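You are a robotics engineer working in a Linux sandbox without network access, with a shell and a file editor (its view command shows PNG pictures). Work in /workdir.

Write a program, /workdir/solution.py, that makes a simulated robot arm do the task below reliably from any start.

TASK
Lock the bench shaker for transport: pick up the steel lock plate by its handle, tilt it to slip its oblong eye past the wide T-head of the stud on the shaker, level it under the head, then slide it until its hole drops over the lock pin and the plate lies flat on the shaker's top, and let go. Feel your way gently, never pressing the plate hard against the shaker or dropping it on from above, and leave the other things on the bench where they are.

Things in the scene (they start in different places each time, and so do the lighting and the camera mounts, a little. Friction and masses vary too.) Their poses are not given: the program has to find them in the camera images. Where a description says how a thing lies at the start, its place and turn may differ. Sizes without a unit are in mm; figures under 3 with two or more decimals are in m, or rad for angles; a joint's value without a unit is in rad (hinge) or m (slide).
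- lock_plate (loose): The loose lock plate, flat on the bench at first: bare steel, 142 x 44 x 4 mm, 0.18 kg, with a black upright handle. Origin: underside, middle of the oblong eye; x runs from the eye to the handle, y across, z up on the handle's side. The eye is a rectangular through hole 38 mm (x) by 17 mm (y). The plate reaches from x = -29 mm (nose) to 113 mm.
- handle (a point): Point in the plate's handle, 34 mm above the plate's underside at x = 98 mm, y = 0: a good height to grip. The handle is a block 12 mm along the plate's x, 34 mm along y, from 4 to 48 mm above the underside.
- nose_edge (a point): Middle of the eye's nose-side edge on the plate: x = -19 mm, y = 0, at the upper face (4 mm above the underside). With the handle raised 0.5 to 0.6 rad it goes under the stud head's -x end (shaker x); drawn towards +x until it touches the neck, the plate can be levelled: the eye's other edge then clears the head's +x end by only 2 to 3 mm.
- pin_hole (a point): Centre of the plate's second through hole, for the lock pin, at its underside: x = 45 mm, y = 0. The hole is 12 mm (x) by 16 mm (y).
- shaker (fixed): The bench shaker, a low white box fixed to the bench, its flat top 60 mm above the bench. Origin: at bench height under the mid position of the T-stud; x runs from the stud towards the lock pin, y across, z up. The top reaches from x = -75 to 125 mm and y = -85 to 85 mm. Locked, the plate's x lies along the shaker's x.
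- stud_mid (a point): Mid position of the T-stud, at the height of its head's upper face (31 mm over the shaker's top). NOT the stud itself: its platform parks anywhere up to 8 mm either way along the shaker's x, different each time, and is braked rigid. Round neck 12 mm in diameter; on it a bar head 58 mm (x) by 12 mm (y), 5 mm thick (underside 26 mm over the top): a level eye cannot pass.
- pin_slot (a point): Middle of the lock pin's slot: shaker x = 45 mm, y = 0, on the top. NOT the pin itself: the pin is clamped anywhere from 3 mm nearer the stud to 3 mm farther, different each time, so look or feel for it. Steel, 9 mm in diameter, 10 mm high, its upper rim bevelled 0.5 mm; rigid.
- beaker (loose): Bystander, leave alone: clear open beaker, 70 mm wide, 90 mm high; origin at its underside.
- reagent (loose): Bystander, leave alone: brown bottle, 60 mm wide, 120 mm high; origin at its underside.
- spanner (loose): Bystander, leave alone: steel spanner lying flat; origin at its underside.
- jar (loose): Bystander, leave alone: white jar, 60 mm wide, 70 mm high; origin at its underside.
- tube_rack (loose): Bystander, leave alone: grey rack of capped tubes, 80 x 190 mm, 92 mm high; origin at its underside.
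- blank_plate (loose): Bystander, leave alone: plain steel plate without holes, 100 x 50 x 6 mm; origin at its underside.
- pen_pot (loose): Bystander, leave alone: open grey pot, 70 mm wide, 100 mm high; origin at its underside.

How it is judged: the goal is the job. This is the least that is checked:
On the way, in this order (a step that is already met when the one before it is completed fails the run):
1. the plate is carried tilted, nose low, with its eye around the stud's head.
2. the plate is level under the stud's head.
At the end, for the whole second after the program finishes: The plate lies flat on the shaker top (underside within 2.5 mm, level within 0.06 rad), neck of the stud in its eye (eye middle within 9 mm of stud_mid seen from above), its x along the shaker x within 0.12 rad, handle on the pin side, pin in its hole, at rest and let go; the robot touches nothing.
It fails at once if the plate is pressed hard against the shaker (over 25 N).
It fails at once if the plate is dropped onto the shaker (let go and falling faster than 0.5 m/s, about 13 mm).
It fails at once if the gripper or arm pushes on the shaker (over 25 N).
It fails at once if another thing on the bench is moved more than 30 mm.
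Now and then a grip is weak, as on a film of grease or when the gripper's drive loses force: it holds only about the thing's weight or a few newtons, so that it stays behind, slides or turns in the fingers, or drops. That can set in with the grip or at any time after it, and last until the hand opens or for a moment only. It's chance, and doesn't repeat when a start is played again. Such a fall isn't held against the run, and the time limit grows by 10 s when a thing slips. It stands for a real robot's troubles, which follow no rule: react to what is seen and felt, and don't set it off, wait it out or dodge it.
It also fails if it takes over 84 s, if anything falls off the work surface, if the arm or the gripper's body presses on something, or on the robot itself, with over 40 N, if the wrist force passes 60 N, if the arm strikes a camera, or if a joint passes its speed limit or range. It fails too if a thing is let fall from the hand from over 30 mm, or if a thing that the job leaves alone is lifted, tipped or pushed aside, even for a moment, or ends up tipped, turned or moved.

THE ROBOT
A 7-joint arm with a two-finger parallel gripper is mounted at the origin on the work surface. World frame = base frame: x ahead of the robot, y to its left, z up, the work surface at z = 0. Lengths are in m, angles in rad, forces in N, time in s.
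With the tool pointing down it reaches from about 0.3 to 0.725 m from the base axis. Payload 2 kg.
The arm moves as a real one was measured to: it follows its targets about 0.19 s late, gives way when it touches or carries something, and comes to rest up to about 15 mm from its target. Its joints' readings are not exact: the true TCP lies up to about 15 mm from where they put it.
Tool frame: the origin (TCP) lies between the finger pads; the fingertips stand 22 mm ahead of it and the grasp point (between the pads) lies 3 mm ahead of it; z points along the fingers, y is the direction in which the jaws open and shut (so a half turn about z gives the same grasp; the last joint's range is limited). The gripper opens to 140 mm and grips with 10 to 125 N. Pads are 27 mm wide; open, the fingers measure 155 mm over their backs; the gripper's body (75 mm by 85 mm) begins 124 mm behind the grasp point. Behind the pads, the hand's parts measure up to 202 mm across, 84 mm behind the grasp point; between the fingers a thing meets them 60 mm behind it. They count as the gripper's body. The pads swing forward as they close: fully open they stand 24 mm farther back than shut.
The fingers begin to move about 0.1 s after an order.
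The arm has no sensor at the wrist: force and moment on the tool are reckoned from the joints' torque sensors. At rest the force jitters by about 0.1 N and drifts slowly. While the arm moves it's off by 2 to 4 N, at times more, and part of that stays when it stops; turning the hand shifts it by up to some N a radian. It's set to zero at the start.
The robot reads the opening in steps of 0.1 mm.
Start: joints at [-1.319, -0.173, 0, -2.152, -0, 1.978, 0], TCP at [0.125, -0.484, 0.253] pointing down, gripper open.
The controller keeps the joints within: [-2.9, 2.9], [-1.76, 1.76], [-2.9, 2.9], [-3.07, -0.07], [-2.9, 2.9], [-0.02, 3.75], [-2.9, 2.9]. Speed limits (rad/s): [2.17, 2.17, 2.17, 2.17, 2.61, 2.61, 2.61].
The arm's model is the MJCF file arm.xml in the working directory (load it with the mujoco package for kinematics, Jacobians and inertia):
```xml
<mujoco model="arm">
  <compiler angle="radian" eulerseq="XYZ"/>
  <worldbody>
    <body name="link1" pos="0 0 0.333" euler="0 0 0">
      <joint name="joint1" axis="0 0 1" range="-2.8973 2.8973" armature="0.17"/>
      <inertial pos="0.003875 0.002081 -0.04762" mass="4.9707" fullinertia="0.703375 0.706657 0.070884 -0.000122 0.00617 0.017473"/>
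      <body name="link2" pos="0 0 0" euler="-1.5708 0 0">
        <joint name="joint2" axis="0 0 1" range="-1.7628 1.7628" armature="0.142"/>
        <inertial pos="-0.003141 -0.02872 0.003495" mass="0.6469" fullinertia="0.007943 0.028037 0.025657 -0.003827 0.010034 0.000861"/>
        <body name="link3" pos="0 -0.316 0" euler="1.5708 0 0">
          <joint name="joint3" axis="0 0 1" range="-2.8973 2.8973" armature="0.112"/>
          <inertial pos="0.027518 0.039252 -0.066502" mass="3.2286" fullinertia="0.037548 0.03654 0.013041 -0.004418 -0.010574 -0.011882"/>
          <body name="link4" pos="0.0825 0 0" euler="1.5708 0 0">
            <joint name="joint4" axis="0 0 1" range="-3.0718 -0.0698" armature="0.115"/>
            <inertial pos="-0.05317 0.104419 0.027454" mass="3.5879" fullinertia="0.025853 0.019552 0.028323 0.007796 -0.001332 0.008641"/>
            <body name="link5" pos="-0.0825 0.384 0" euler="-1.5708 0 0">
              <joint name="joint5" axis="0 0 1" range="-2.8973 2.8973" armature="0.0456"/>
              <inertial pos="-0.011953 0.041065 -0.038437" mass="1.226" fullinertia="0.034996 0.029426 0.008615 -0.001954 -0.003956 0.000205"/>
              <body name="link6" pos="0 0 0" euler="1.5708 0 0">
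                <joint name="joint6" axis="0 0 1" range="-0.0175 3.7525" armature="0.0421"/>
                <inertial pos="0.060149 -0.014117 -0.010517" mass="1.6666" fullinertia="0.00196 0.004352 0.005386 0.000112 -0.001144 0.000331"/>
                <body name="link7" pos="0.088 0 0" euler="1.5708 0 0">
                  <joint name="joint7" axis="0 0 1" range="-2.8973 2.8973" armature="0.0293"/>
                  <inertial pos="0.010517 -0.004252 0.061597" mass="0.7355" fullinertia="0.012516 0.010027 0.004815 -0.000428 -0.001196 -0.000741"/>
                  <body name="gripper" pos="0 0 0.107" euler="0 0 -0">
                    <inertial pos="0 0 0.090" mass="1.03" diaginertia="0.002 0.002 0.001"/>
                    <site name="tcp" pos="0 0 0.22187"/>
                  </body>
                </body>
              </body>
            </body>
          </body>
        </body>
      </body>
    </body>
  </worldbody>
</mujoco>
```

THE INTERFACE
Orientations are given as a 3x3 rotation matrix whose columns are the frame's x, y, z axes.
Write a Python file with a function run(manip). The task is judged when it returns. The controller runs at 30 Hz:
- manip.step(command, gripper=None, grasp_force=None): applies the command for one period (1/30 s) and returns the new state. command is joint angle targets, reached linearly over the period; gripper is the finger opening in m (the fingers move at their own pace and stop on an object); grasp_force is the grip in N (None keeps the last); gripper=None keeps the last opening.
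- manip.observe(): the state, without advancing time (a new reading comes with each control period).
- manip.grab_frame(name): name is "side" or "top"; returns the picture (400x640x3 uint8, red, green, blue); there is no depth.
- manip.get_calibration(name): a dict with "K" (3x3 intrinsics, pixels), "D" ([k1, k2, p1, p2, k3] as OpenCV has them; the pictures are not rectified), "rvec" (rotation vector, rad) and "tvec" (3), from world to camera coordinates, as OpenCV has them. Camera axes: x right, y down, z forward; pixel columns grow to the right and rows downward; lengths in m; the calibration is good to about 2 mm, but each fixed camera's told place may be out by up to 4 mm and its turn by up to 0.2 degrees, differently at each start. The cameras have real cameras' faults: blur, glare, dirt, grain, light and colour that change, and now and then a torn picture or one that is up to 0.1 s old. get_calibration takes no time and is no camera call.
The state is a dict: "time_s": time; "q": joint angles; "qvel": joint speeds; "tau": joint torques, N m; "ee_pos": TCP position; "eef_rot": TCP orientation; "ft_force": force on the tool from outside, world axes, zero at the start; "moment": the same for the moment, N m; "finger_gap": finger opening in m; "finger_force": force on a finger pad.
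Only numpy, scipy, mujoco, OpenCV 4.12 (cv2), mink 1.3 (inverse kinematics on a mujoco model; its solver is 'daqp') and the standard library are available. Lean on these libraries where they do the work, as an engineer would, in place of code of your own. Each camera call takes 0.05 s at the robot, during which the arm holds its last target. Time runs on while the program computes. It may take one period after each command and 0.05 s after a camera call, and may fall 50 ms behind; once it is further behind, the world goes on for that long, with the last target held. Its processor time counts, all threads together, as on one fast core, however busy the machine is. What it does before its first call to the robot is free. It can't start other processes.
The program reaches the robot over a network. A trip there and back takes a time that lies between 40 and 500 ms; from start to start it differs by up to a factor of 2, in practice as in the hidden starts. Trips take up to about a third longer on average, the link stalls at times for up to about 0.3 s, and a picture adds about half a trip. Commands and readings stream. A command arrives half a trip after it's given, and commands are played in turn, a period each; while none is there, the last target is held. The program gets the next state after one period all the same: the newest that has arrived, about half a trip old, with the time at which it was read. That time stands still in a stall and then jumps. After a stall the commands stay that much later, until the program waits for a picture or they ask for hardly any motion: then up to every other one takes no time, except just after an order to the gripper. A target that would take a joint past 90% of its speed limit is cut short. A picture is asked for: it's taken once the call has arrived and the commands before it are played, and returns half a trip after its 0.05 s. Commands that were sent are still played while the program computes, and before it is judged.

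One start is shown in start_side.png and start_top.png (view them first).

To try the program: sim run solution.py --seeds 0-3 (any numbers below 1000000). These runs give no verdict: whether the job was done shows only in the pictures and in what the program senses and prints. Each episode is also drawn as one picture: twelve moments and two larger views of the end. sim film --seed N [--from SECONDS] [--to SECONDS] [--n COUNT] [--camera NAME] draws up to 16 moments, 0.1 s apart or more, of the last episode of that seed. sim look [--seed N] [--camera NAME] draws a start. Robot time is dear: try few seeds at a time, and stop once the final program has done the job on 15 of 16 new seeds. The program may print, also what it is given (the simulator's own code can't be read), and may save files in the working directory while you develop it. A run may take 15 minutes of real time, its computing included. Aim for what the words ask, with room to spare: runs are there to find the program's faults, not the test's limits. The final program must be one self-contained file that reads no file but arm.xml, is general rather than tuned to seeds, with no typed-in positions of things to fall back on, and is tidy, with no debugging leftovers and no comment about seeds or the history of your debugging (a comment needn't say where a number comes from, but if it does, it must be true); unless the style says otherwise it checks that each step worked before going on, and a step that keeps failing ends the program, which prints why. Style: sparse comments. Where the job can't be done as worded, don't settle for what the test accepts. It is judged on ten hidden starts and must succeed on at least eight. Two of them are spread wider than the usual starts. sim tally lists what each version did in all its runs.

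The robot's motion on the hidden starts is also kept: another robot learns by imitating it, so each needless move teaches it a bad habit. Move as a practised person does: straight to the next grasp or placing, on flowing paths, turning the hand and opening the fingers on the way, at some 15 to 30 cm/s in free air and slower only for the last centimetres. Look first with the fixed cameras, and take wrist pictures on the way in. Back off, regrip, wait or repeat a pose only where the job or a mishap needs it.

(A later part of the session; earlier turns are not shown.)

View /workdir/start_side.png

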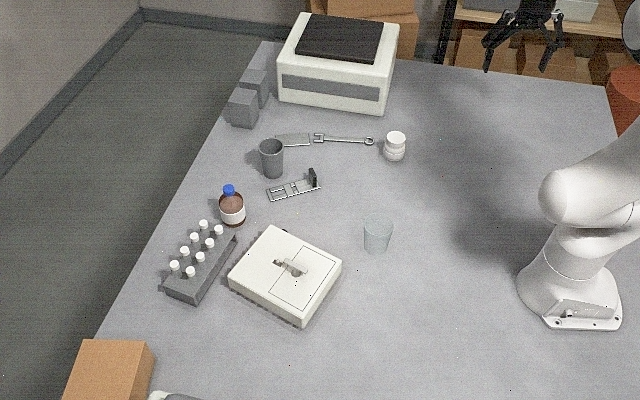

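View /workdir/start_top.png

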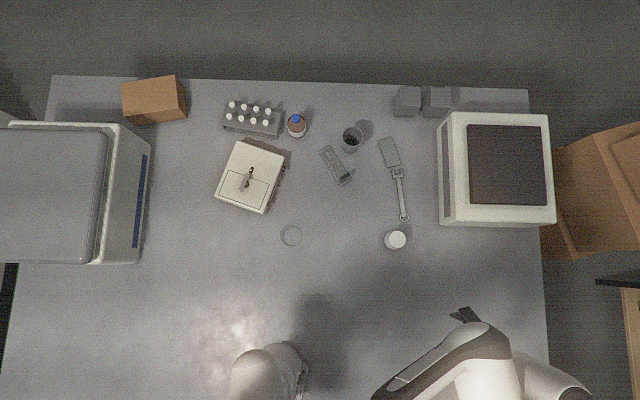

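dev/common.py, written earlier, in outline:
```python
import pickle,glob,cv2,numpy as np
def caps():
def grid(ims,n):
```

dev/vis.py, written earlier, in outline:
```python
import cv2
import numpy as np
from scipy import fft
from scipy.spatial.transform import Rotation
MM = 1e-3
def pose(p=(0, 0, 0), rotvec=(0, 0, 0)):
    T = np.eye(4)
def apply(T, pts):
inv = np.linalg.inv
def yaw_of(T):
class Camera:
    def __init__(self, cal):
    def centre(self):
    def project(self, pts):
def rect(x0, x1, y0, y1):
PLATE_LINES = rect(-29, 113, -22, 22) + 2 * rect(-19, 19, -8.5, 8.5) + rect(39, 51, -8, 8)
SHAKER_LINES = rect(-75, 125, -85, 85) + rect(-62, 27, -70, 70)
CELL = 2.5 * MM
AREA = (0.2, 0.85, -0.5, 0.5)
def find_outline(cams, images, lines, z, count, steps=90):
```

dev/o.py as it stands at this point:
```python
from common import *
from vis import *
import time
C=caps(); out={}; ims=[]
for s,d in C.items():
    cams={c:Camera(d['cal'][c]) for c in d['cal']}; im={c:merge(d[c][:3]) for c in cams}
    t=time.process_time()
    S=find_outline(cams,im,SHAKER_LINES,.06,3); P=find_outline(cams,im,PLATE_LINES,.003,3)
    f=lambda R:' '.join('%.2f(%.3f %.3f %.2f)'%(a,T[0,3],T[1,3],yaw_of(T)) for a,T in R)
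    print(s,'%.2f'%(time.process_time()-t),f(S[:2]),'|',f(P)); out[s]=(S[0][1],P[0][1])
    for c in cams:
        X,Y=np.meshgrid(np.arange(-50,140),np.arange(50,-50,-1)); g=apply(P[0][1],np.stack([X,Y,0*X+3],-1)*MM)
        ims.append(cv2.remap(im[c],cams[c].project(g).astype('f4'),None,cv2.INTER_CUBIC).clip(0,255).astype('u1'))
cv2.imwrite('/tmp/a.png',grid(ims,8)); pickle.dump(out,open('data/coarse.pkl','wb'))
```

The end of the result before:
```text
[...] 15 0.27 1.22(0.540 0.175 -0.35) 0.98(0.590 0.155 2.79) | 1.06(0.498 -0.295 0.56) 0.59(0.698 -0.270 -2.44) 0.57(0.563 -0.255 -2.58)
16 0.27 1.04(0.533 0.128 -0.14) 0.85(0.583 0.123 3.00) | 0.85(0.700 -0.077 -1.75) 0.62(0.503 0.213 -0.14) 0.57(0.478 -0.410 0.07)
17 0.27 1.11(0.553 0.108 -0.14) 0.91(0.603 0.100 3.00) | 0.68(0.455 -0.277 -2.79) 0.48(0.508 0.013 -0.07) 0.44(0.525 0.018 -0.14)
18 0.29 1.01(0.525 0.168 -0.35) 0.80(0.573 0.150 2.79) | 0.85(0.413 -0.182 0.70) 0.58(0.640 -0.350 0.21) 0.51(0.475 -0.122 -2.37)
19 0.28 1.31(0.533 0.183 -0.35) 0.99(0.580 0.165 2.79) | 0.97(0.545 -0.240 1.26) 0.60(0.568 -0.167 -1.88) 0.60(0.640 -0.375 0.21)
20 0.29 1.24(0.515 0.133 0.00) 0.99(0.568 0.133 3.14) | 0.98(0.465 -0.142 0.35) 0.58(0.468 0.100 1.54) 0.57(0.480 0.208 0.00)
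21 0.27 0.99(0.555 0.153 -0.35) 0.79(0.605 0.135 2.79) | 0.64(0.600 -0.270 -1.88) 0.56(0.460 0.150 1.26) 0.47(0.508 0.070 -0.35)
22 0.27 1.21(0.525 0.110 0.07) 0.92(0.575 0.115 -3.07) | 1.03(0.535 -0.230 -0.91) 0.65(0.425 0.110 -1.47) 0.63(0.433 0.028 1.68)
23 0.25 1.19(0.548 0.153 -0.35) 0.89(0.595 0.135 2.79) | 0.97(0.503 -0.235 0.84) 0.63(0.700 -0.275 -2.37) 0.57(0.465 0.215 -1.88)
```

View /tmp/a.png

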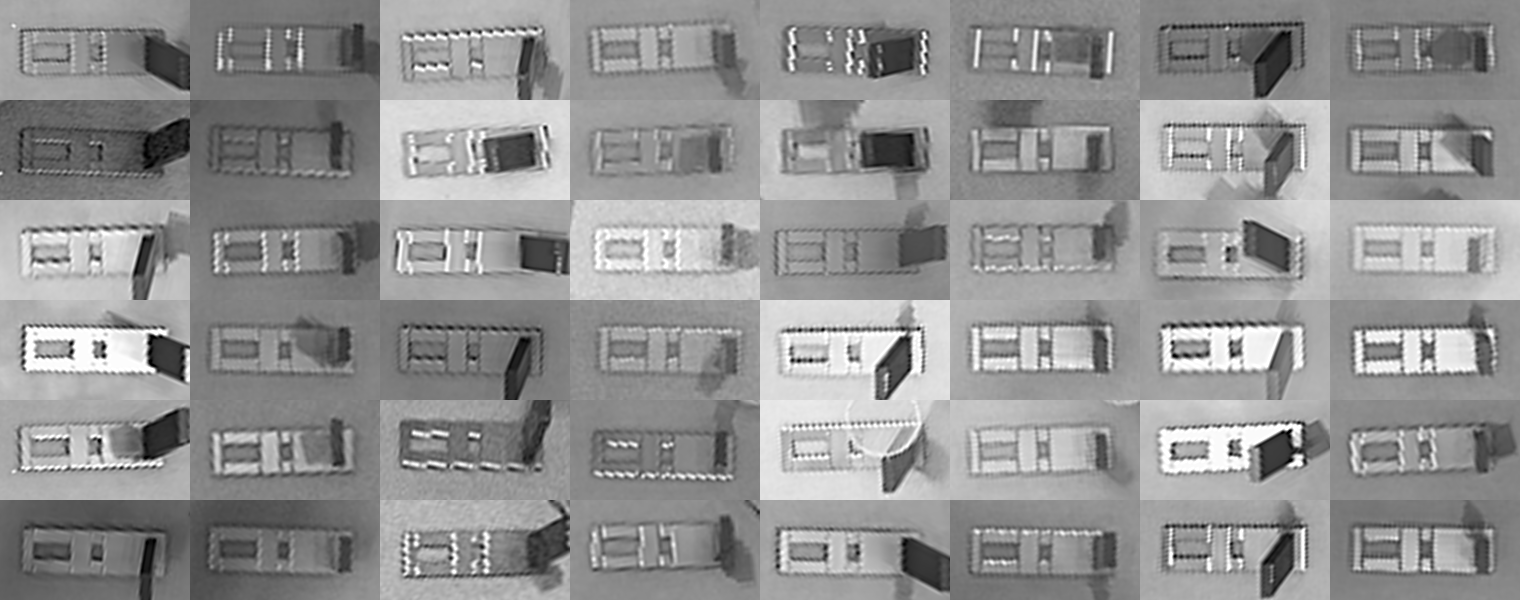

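```bash
cd /workdir; cat >> dev/vis.py <<'E'


def block(x0, x1, y0, y1, z0, z1, bevel, shade):
    """Faces of a box as (layer, shade, corners), corners anticlockwise seen from outside."""
    ring = lambda d, z: [(x0 + d, y0 + d, z), (x1 - d, y0 + d, z), (x1 - d, y1 - d, z), (x0 + d, y1 - d, z)]
    rings = [ring(0, z0), ring(0, z1 - bevel)] + ([ring(bevel, z1)] if bevel else [])
    faces = [(2, shade, rings[-1])]
    for layer, (a, b) in enumerate(zip(rings, rings[1:])):
        faces += [(layer, f"{shade}{layer}{i}", [a[i - 1], a[i], b[i], b[i - 1]]) for i in range(4)]
    return faces

def patch(x0, x1, y0, y1, z, shade):
    return [(0, shade, [(x0, y0, z), (x1, y0, z), (x1, y1, z), (x0, y1, z)])]

def disc(x, r, z, shade):
    return [(0, shade, [(x + r * np.cos(a), r * np.sin(a), z) for a in k * np.pi / 2 + np.arange(4) * np.pi / 6]) for k in range(4)] + [(0, shade, [(x + r, 0, z), (x, r, z), (x - r, 0, z), (x, -r, z)])]

def post(x, r, z0, z1, shade):
    p = [(x + r * np.cos(a), r * np.sin(a)) for a in np.arange(8) * np.pi / 4]
    return [(0, shade, [(*p[i - 1], z0), (*p[i], z0), (*p[i], z1), (*p[i - 1], z1)]) for i in range(8)]

class Model:
    """Groups of faces, painted in turn; each shade's brightness is fitted to the picture."""

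    def __init__(self, *groups, moving=()):
        faces = [(*f, k in moving) for k, g in enumerate(groups) for f in sorted(g, key=lambda f: f[0])]
        names, self.shade = np.unique([f[1] for f in faces], return_inverse=True)
        self.names = list(names)
        self.corners = np.array([f[2] for f in faces], float) * MM
        self.moving = np.array([f[3] for f in faces])
        c = self.corners
        self.normals = np.cross(c[:, 1] - c[:, 0], c[:, 2] - c[:, 1])

def plate_model(b=1.0):
    parts = [(-29, -19, -22, 22), (-19, 19, 8.5, 22), (-19, 19, -22, -8.5), (19, 39, -22, 22), (39, 51, 8, 22), (39, 51, -22, -8), (51, 113, -22, 22)]
    return Model([f for p in parts for f in block(*p, 0, 4, b, "steel")], block(92, 104, -17, 17, 4, 48, 0, "handle"))
PLATE = plate_model()
FINE = 5

def bandpass(image, sigma):
    return cv2.GaussianBlur(image, (0, 0), sigma) - cv2.GaussianBlur(image, (0, 0), 3 * sigma)

class View:
    """A window of one picture around a model."""

    def __init__(self, cam, image, model, T, margin=8, empty=None, hidden=()):
        self.cam, self.model = cam, model
        uv = cam.project(apply(T, model.corners)).reshape(-1, 2)
        limit = np.array(image.shape[::-1])
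        self.origin = np.clip(uv.min(0).astype(int) - margin, 0, limit - 24)
        end = np.clip(uv.max(0).astype(int) + margin, self.origin + 24, limit)
        self.size = end - self.origin
        window = np.s_[self.origin[1]:end[1], self.origin[0]:end[0]]
        self.image = image[window]
        self.empty = None if empty is None else empty[window]
        self.mask = np.ones(self.image.shape, "f4")
        for pts in hidden:
            cv2.fillConvexPoly(self.mask, cv2.convexHull(np.rint(cam.project(pts) - self.origin).astype("i4")), 0)
        rows, cols = np.indices(self.size[::-1] * FINE) // FINE
        self.cell = (rows * self.size[0] + cols) * (len(model.names) + 1)

    def labels(self, T, slide=0.0):
        m = self.model
        corners = m.corners + m.moving[:, None, None] * np.array([slide, 0, 0])
        seen = np.einsum("ij,ij->i", apply(inv(T), self.cam.centre) - corners[:, 0], m.normals) > 0
        uv = (self.cam.project(apply(T, corners[seen])) - self.origin + 0.5) * FINE - 0.5
        out = np.zeros(self.size[::-1] * FINE, "u1")
        for quad, shade in zip(np.rint(uv * 16).astype("i4"), m.shade[seen]):
            cv2.fillConvexPoly(out, quad, int(shade) + 1, cv2.LINE_8, 4)
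        return out

    def cover(self, T, slide=0.0):
        """Share of each pixel taken by the background (layer 0) and by each shade."""
        n = len(self.model.names) + 1
        count = np.bincount((self.cell + self.labels(T, slide)).ravel(), minlength=self.image.size * n)
        return count.reshape(*self.image.shape, n).astype("f4") / FINE ** 2

    def layers(self, cover):
        if self.empty is not None:
            cover[..., 0] *= self.empty / self.empty.mean()
        else:
            cover[..., 0] = 0
        return cover

    def draw(self, T, slide, shades):
        table = np.zeros((256, 2), "f4")
        table[1:len(shades), 0], table[0, 1] = shades[1:], shades[0]
        labels = self.labels(T, slide)
        shrink = lambda k: cv2.resize(cv2.LUT(labels, table[:, k].copy()), tuple(self.size), interpolation=cv2.INTER_AREA)
        return shrink(0) if self.empty is None else shrink(0) + shrink(1) * self.empty / self.empty.mean()

    def compare(self, T, slide, sigma):
        cover = self.cover(T, slide)
        near = cv2.dilate((cover[..., 0] < 0.9).astype("f4"), np.ones((5, 5))) * self.mask
        keep = near > 0
        A, y = bandpass(self.layers(cover), sigma)[keep].astype(float), bandpass(self.image, sigma)[keep]
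        w = np.ones(len(y))
        for _ in range(3):
            shades = np.linalg.solve((A.T * w) @ A + RIDGE * np.eye(A.shape[1]), (A.T * w) @ y)
            r = y - A @ shades
            noise = 1.5 * np.median(np.abs(r)) + 0.2 if len(y) else 1.0
            w = 1 / (1 + (r / (2.5 * noise)) ** 2)
        self.match = 1 - (r @ r + 1) / (y @ y + 1)
        return keep, A, shades, r, w / noise ** 2
RIDGE = 2e-3
NUDGE = np.array([0.6 * MM] * 3 + [0.03, 0.015, 0.012, 0.6 * MM])

def fit(views, T, spread, sigmas=(1.5, 1.5, 1.0, 1.0, 0.8, 0.8), prior=None, pivot=(0.02, 0, 0)):
    """Gauss-Newton render-and-compare. spread: prior sd of x, y, z, roll, pitch, yaw and slide (0 holds it)."""
    spread = np.array(spread, float)
    free = np.flatnonzero(spread)
    P = pose(pivot)
    at = lambda x: (T @ P @ pose(x[:3], x[3:6]) @ inv(P), x[6])
    x = np.zeros(7)
    for sigma in sigmas:
        H, g = np.diag(spread[free] ** -2.0), -x[free] / spread[free] ** 2
        for v in views:
            keep, A, shades, r, w = v.compare(*at(x), sigma)
            J = np.stack([bandpass(v.draw(*at(x + d), shades) - v.draw(*at(x - d), shades), sigma)[keep] / (2 * d.sum()) for d in np.diag(NUDGE)[free]], 1)
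            w = w / 12
            J = J - A @ np.linalg.solve((A.T * w) @ A + 1e-6 * np.eye(A.shape[1]), (A.T * w) @ J)
            H += (J.T * w) @ J
            g += (J.T * w) @ r
        x[free] += 1.2 * np.linalg.solve(H, g)
    for v in views:
        v.compare(*at(x), sigmas[-1])
    return at(x)
E
cat > dev/o.py <<'E'
from common import *
from vis import *
import time
C=caps(); co=pickle.load(open('data/coarse.pkl','rb')); acc={'side':[],'top':[]}; out={}
M=Model(block(-75,125,-85,85,0,60,2,'case'))
for s,d in C.items():
    cams={c:Camera(d['cal'][c]) for c in d['cal']}; im={c:merge(d[c][:4]) for c in cams}
    r=[]
    for c in cams:
        v=View(cams[c],im[c],M,co[s][0]); T,_=fit([v],co[s][0],[.01,.01,0,0,0,.05,0],(2,2,1.5,1.5,1,1,.8,.8)); r+=[T[0,3]*1e3,T[1,3]*1e3,yaw_of(T)*1e3,v.match*100]
        X,Y=np.meshgrid(np.arange(-90,140,.25),np.arange(100,-100,-.25)); g=apply(T,np.stack([X,Y,0*X+60],-1)*MM)
        o=cv2.remap(im[c],cams[c].project(g).astype('f4'),None,cv2.INTER_CUBIC); acc[c].append(o/np.median(o)*210)
    print(s,np.round(r,1))
cv2.imwrite('/tmp/a.png',np.hstack([np.mean(acc[c],0) for c in acc]).clip(0,255).astype('u1'))
cv2.imwrite('/tmp/b.png',grid([a[300:500:2,60:660:2] for c in acc for a in acc[c]],6).clip(0,255).astype('u1'))
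for c in acc:
  for a in acc[c][:24:3]:
    p=np.r_[a[150:300],a[500:650]].mean(0); q=a[:,130:400].mean(1)
    print(c,-90+(80+p[80:200].argmin())/4,-90+(400+p[400:560].argmin())/4,100-(80+q[80:200].argmin())/4,100-(600+q[600:720].argmin())/4)
E
python dev/o.py
```

View /tmp/a.png

View /tmp/b.png

```text
0 [ 540.8  120.7 -387.8   36.3  546.1  118.3 -389.4   62. ]
1 [534.6 184.3 312.5  32.9 530.  188.8 310.7  68.8]
2 [ 519.4  121.1 -338.6   34.3  520.1  119.3 -333.7   62.6]
3 [504.9 113.7  36.1  38.2 506.5 110.9  37.   60.5]
4 [ 549.7  137.2 -333.2   15.3  557.4  143.  -342.3   63.6]
5 [ 545.5  167.6 -181.8   15.2  553.5  167.7 -189.1   69. ]
6 [ 532.   127.3 -122.2   44.5  534.1  122.4 -119.2   63.8]
7 [ 535.3  187.1 -228.2   16.4  541.4  176.8 -230.2   59.7]
8 [517.8 180.4 191.4  32.4 517.5 184.9 185.9  63.2]
9 [557.5 126.4 187.6  38.6 560.  118.2 182.8  55.2]
10 [ 554.6  119.6 -284.9   38.3  558.1  111.2 -290.4   66.2]
11 [ 504.4  135.9 -374.1   16.7  504.4  138.7 -375.3   66.2]
12 [ 516.5  184.  -261.5   30.7  514.1  186.9 -269.3   63.9]
13 [ 554.1  174.6 -202.3   39.8  562.1  178.7 -204.6   56.2]
14 [550.9 127.5 241.3  24.8 550.8 130.1 246.5  64.8]
15 [ 540.8  174.3 -366.8   37.5  543.   174.2 -368.4   69.1]
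16 [ 536.8  129.8 -134.7   37.   531.8  130.2 -141.3   64.3]
17 [ 552.6  104.9 -123.    34.3  551.2  109.6 -124.9   66.6]
18 [ 526.1  165.9 -336.3   39.3  526.   160.7 -339.2   64. ]
19 [ 529.6  184.8 -352.2   36.   529.7  185.1 -352.9   70.2]
20 [518.7 132.6  -6.7  44.5 518.  132.2  -6.2  66.9]
21 [ 547.4  153.  -332.8   31.2  554.2  154.5 -336.2   57.6]
22 [523.2 110.5  92.   40.8 524.4 107.   90.6  57.3]
23 [ 544.3  152.6 -310.5   39.1  545.   150.9 -320.5   65.2]
side -54.75 30.75 67.5 -72.25
side -61.25 25.0 69.0 -71.5
side -55.0 31.0 70.25 -70.0
side -54.75 30.75 68.5 -70.25
side -65.25 21.0 71.25 -69.25
side -65.75 20.25 70.25 -69.5
side -61.0 24.75 70.75 -69.0
side -53.0 32.75 68.75 -70.5
top -54.5 31.5 70.0 -70.0
top -62.0 23.5 70.75 -79.75
top -59.25 26.75 71.75 -68.25
top -51.5 34.25 71.25 -68.75
top -63.5 22.0 70.5 -69.5
top -65.25 20.75 70.5 -69.75
top -60.5 25.0 72.25 -67.75
top -52.75 33.25 72.0 -68.75
```

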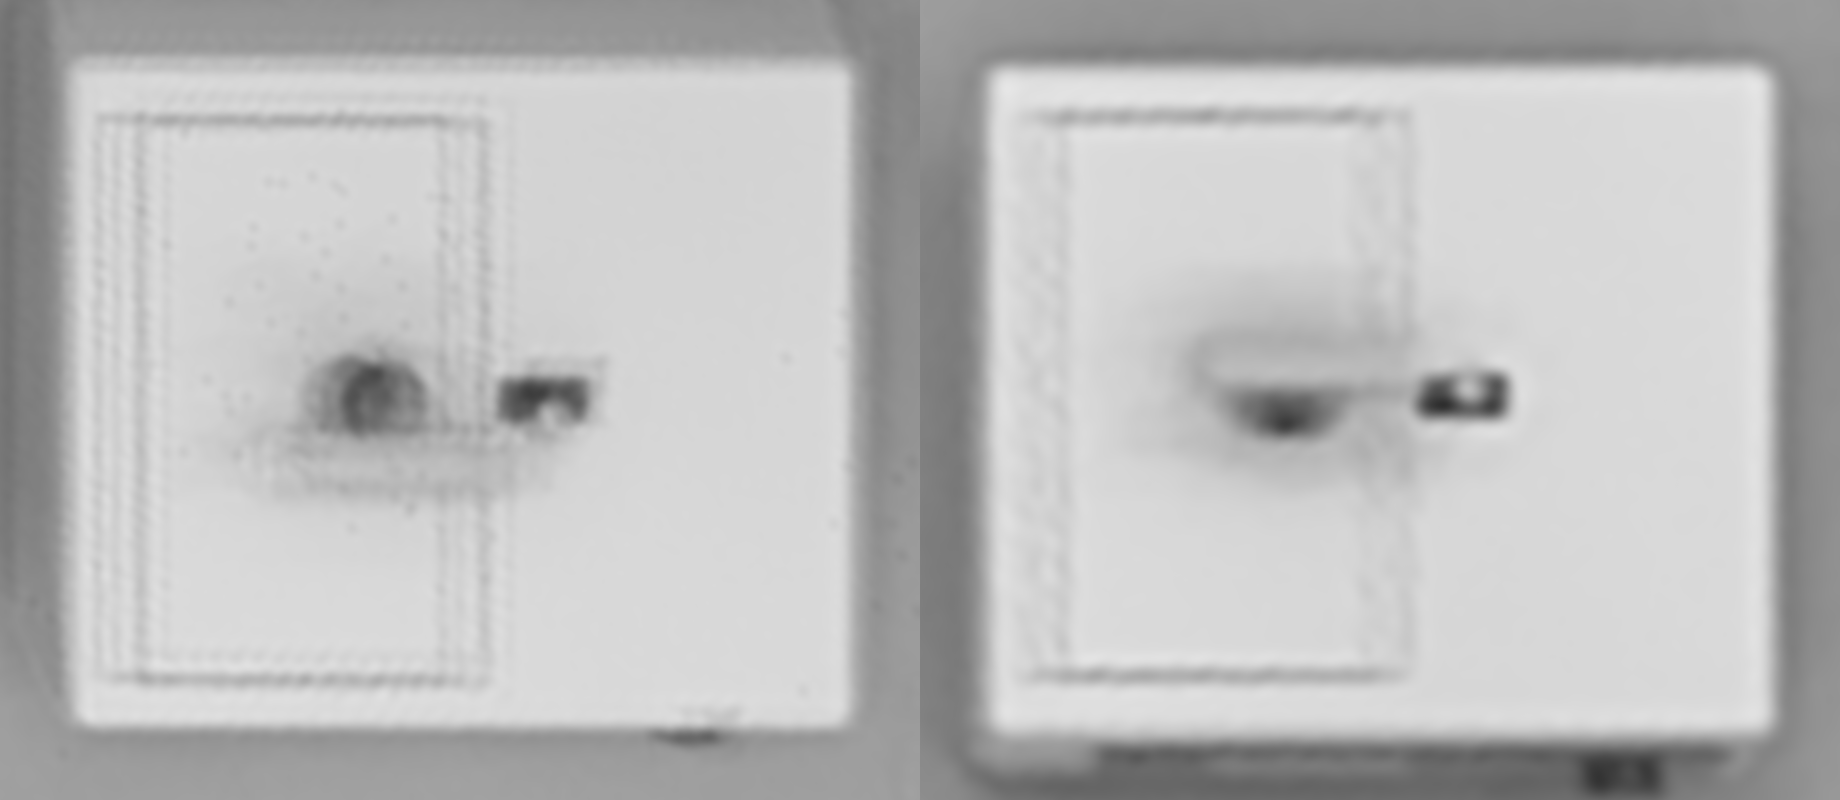

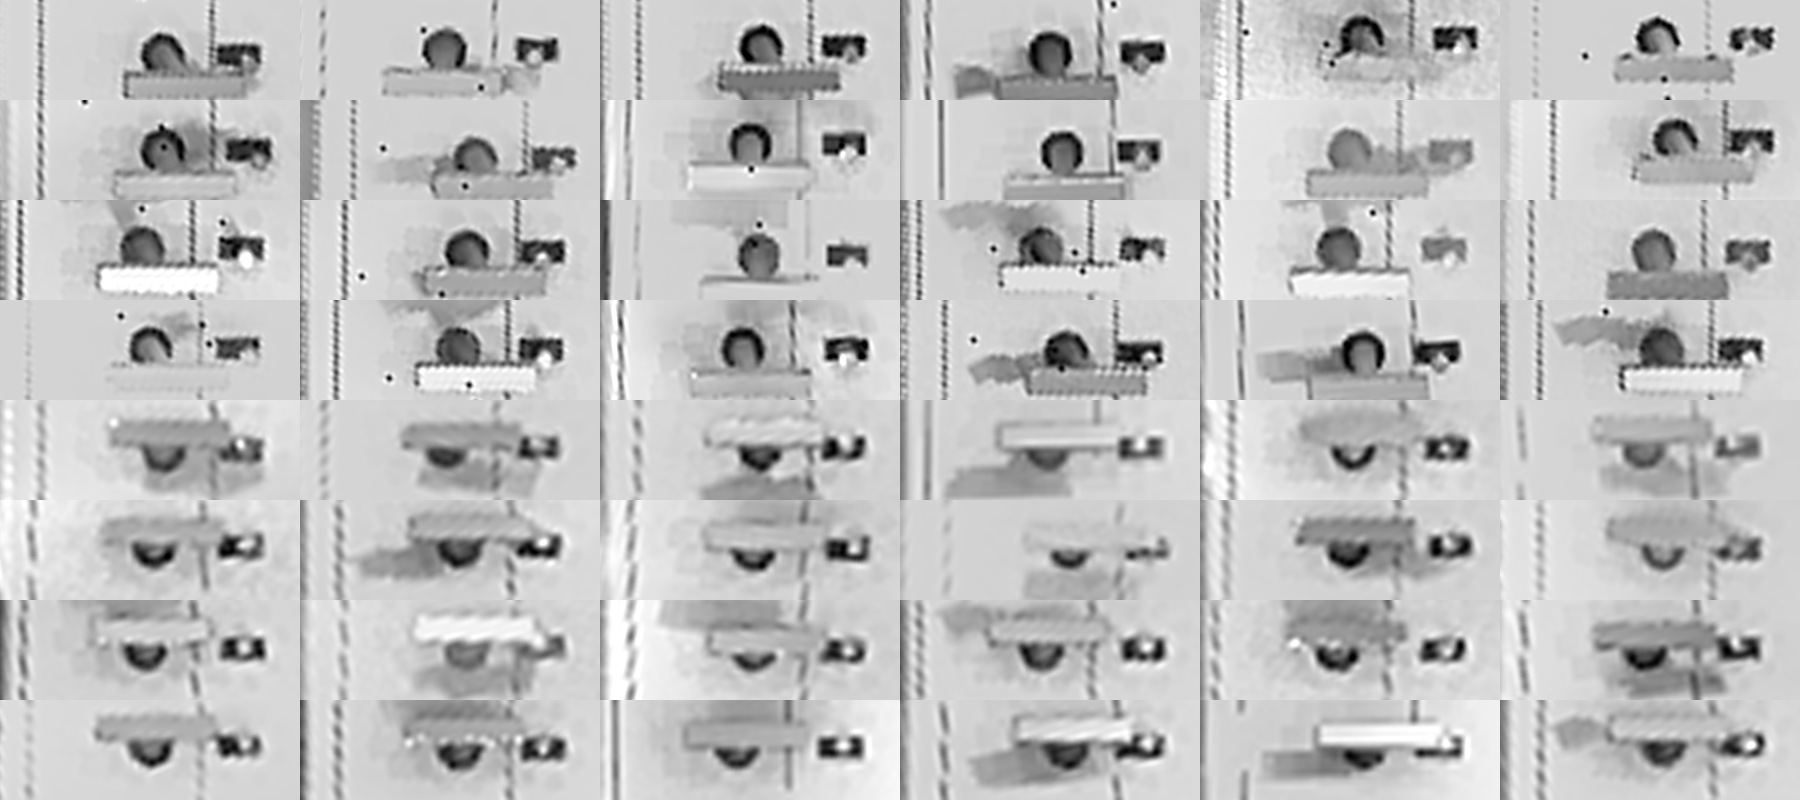

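```bash
cd /workdir; cat >> dev/vis.py <<'E'

def shaker_model(r=10.5, w=0.5, xa=-58, xb=28, yy=70):
    seam = [(xa, xa, -yy, yy), (xb, xb, -yy, yy), (xa, xb, -yy, -yy), (xa, xb, yy, yy)]
    return Model(
        block(-75, 125, -85, 85, 0, 60, 2, "case"),
        [f for a, b, c, d in seam for f in patch(a - w, b + w, c - w, d + w, 60, "seam")] + disc(0, r, 60, "collar"),
        patch(34, 56, -5.5, 5.5, 60, "slot"), post(45, 4.5, 60, 70, "pin") + disc(45, 4.5, 70, "tip"),
        post(0, 6, 60, 86, "neck"), block(-29, 29, -6, 6, 86, 91, 1, "head"), moving=(1, 4, 5))
SHAKER = shaker_model()

def locate_shaker(cams, images):
    """Pose of the shaker and offset of the stud. Shifts the cameras so that they agree on it."""
    score, T0 = find_outline(cams, images, SHAKER_LINES, TOP, 1)[0]
    seen = []
    for name, cam in cams.items():
        view = View(cam, images[name], SHAKER, T0)
        T, _ = fit([view], T0, [.01, .01, 0, 0, 0, .05, 0], (2.5, 2, 1.5, 1.5))
        view.mask[:] = 0
        inner = apply(T, np.array([(*a, 60) for a, _ in rect(-69, 119, -79, 79)]) * MM)
        cv2.fillConvexPoly(view.mask, np.rint(cam.project(inner) - view.origin).astype("i4"), 1)
        slides = np.arange(-9, 10, 1.5) * MM
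        slide = slides[np.argmax([view.compare(T, s, 1.2) and view.match for s in slides])]
        T, slide = fit([view], T, [.002, .004, 0, 0, 0, .02, .01], (1.5, 1.2, 1, 1, .8, .8), slide=slide)
        seen.append((T @ pose((slide, 0, 0)), slide, view.match))
    return seen
TOP=.06
E
sed -i 's/prior=None, pivot/slide=0.0, pivot/; s/@ inv(P), x\[6\])/@ inv(P), slide + x[6])/' dev/vis.py
cat > dev/o.py <<'E'
from common import *
from vis import *
import time
C=caps(); co=pickle.load(open('data/coarse.pkl','rb')); acc={'side':[],'top':[]}; out={}
for s,d in C.items():
    cams={c:Camera(d['cal'][c]) for c in d['cal']}; im={c:merge(d[c][:3]) for c in cams}
    r=[]; t=time.process_time(); seen=locate_shaker(cams,im); t=time.process_time()-t
    for c,(T,sl,mt) in zip(cams,seen):
        r+=[T[0,3]*1e3,T[1,3]*1e3,yaw_of(T)*1e3,sl*1e3,mt*100]
        X,Y=np.meshgrid(np.arange(-90,140,.25),np.arange(100,-100,-.25)); g=apply(T,np.stack([X,Y,0*X+60],-1)*MM)
        o=cv2.remap(im[c],cams[c].project(g).astype('f4'),None,cv2.INTER_CUBIC); 
        g=apply(T,np.stack([X,Y,0*X+91],-1)*MM)[340:460]
        o2=cv2.remap(im[c],cams[c].project(g).astype('f4'),None,cv2.INTER_CUBIC)
        for y in(-6,6): o2[60+y*4,::8]=0
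        for x in(-29,29): o2[::8,360+x*4]=0
        acc[c].append(np.vstack([o,o2])/np.median(o)*210)
    print(s,'%.2f'%t,np.round(r,1))
cv2.imwrite('/tmp/a.png',np.hstack([np.mean(acc[c],0) for c in acc]).clip(0,255).astype('u1'))
cv2.imwrite('/tmp/b.png',grid([a[800:,210:510] for c in acc for a in acc[c]],6).clip(0,255).astype('u1'))
E
python dev/o.py
```

View /tmp/a.png

View /tmp/b.png

```text
0 0.92 [ 542.8  117.4 -387.8    3.5   78.9  549.4  117.  -390.4    3.4   82.4]
1 0.85 [531.3 183.4 313.7  -1.7  74.1 524.7 188.3 310.4  -4.3  88.2]
2 0.92 [ 522.1  122.1 -334.9    0.8   78.5  522.1  119.8 -332.3    1.    86.1]
3 0.74 [501.8 112.5  34.8  -4.   79.3 502.7 111.5  36.2  -3.5  82.7]
4 0.86 [ 554.1  142.2 -337.6   -4.2   79.4  556.3  144.  -339.7   -4.3   89.5]
5 0.88 [ 549.8  172.5 -186.5   -1.5   83.7  547.6  170.3 -191.8   -5.6   85.1]
6 0.86 [ 535.   127.  -121.6   -1.1   83.   533.2  124.2 -116.5   -1.8   87.3]
7 0.91 [ 543.7  181.1 -230.5    3.4   75.7  544.1  177.9 -229.     3.8   90.6]
8 0.76 [514.1 182.9 192.2  -3.3  73.6 516.  184.7 191.3  -4.7  89.4]
9 0.74 [560.7 126.2 188.6   3.4  77.5 566.2 120.6 182.5   4.2  84.8]
10 0.86 [ 551.3  120.1 -286.4   -6.2   77.5  556.8  113.4 -292.    -5.6   87.5]
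11 0.94 [ 514.9  136.8 -376.8    3.9   75.5  507.5  138.  -377.1    3.4   88.9]
12 0.95 [ 509.9  186.8 -261.5   -7.5   85.5  508.6  188.8 -266.9   -6.4   89. ]
13 0.94 [ 559.1  172.8 -203.3    4.6   83.4  567.2  179.  -205.6    5.8   85.1]
14 0.86 [554.3 125.5 247.5   1.8  72.4 549.4 129.5 247.9  -2.4  88.4]
15 1.01 [ 533.7  177.4 -367.2   -8.3   87.1  536.   177.2 -366.1   -8.4   90.5]
16 0.93 [ 528.1  131.8 -137.3  -10.7   78.8  522.4  131.5 -136.5  -10.4   85.3]
17 0.90 [ 551.1  104.4 -123.8   -4.3   81.8  546.   111.  -124.7   -4.7   83.6]
18 0.97 [ 526.5  166.7 -339.1    2.    86.1  526.1  163.4 -336.7   -1.5   91. ]
19 0.97 [ 530.5  184.8 -353.2    0.6   85.8  531.6  184.8 -351.4    1.7   90.4]
20 0.90 [511.8 133.2  -8.2  -9.   82.6 509.  133.8  -3.7  -9.2  87. ]
21 0.97 [ 551.8  150.5 -334.7    5.3   76.1  559.6  154.2 -333.6    5.8   87.6]
22 0.83 [526.7 109.9  90.8   4.4  74.7 528.6 108.7  85.8   4.9  87.6]
23 0.71 [ 546.8  151.9 -311.4    2.6   84.   549.   152.  -317.7    3.1   90.4]
```

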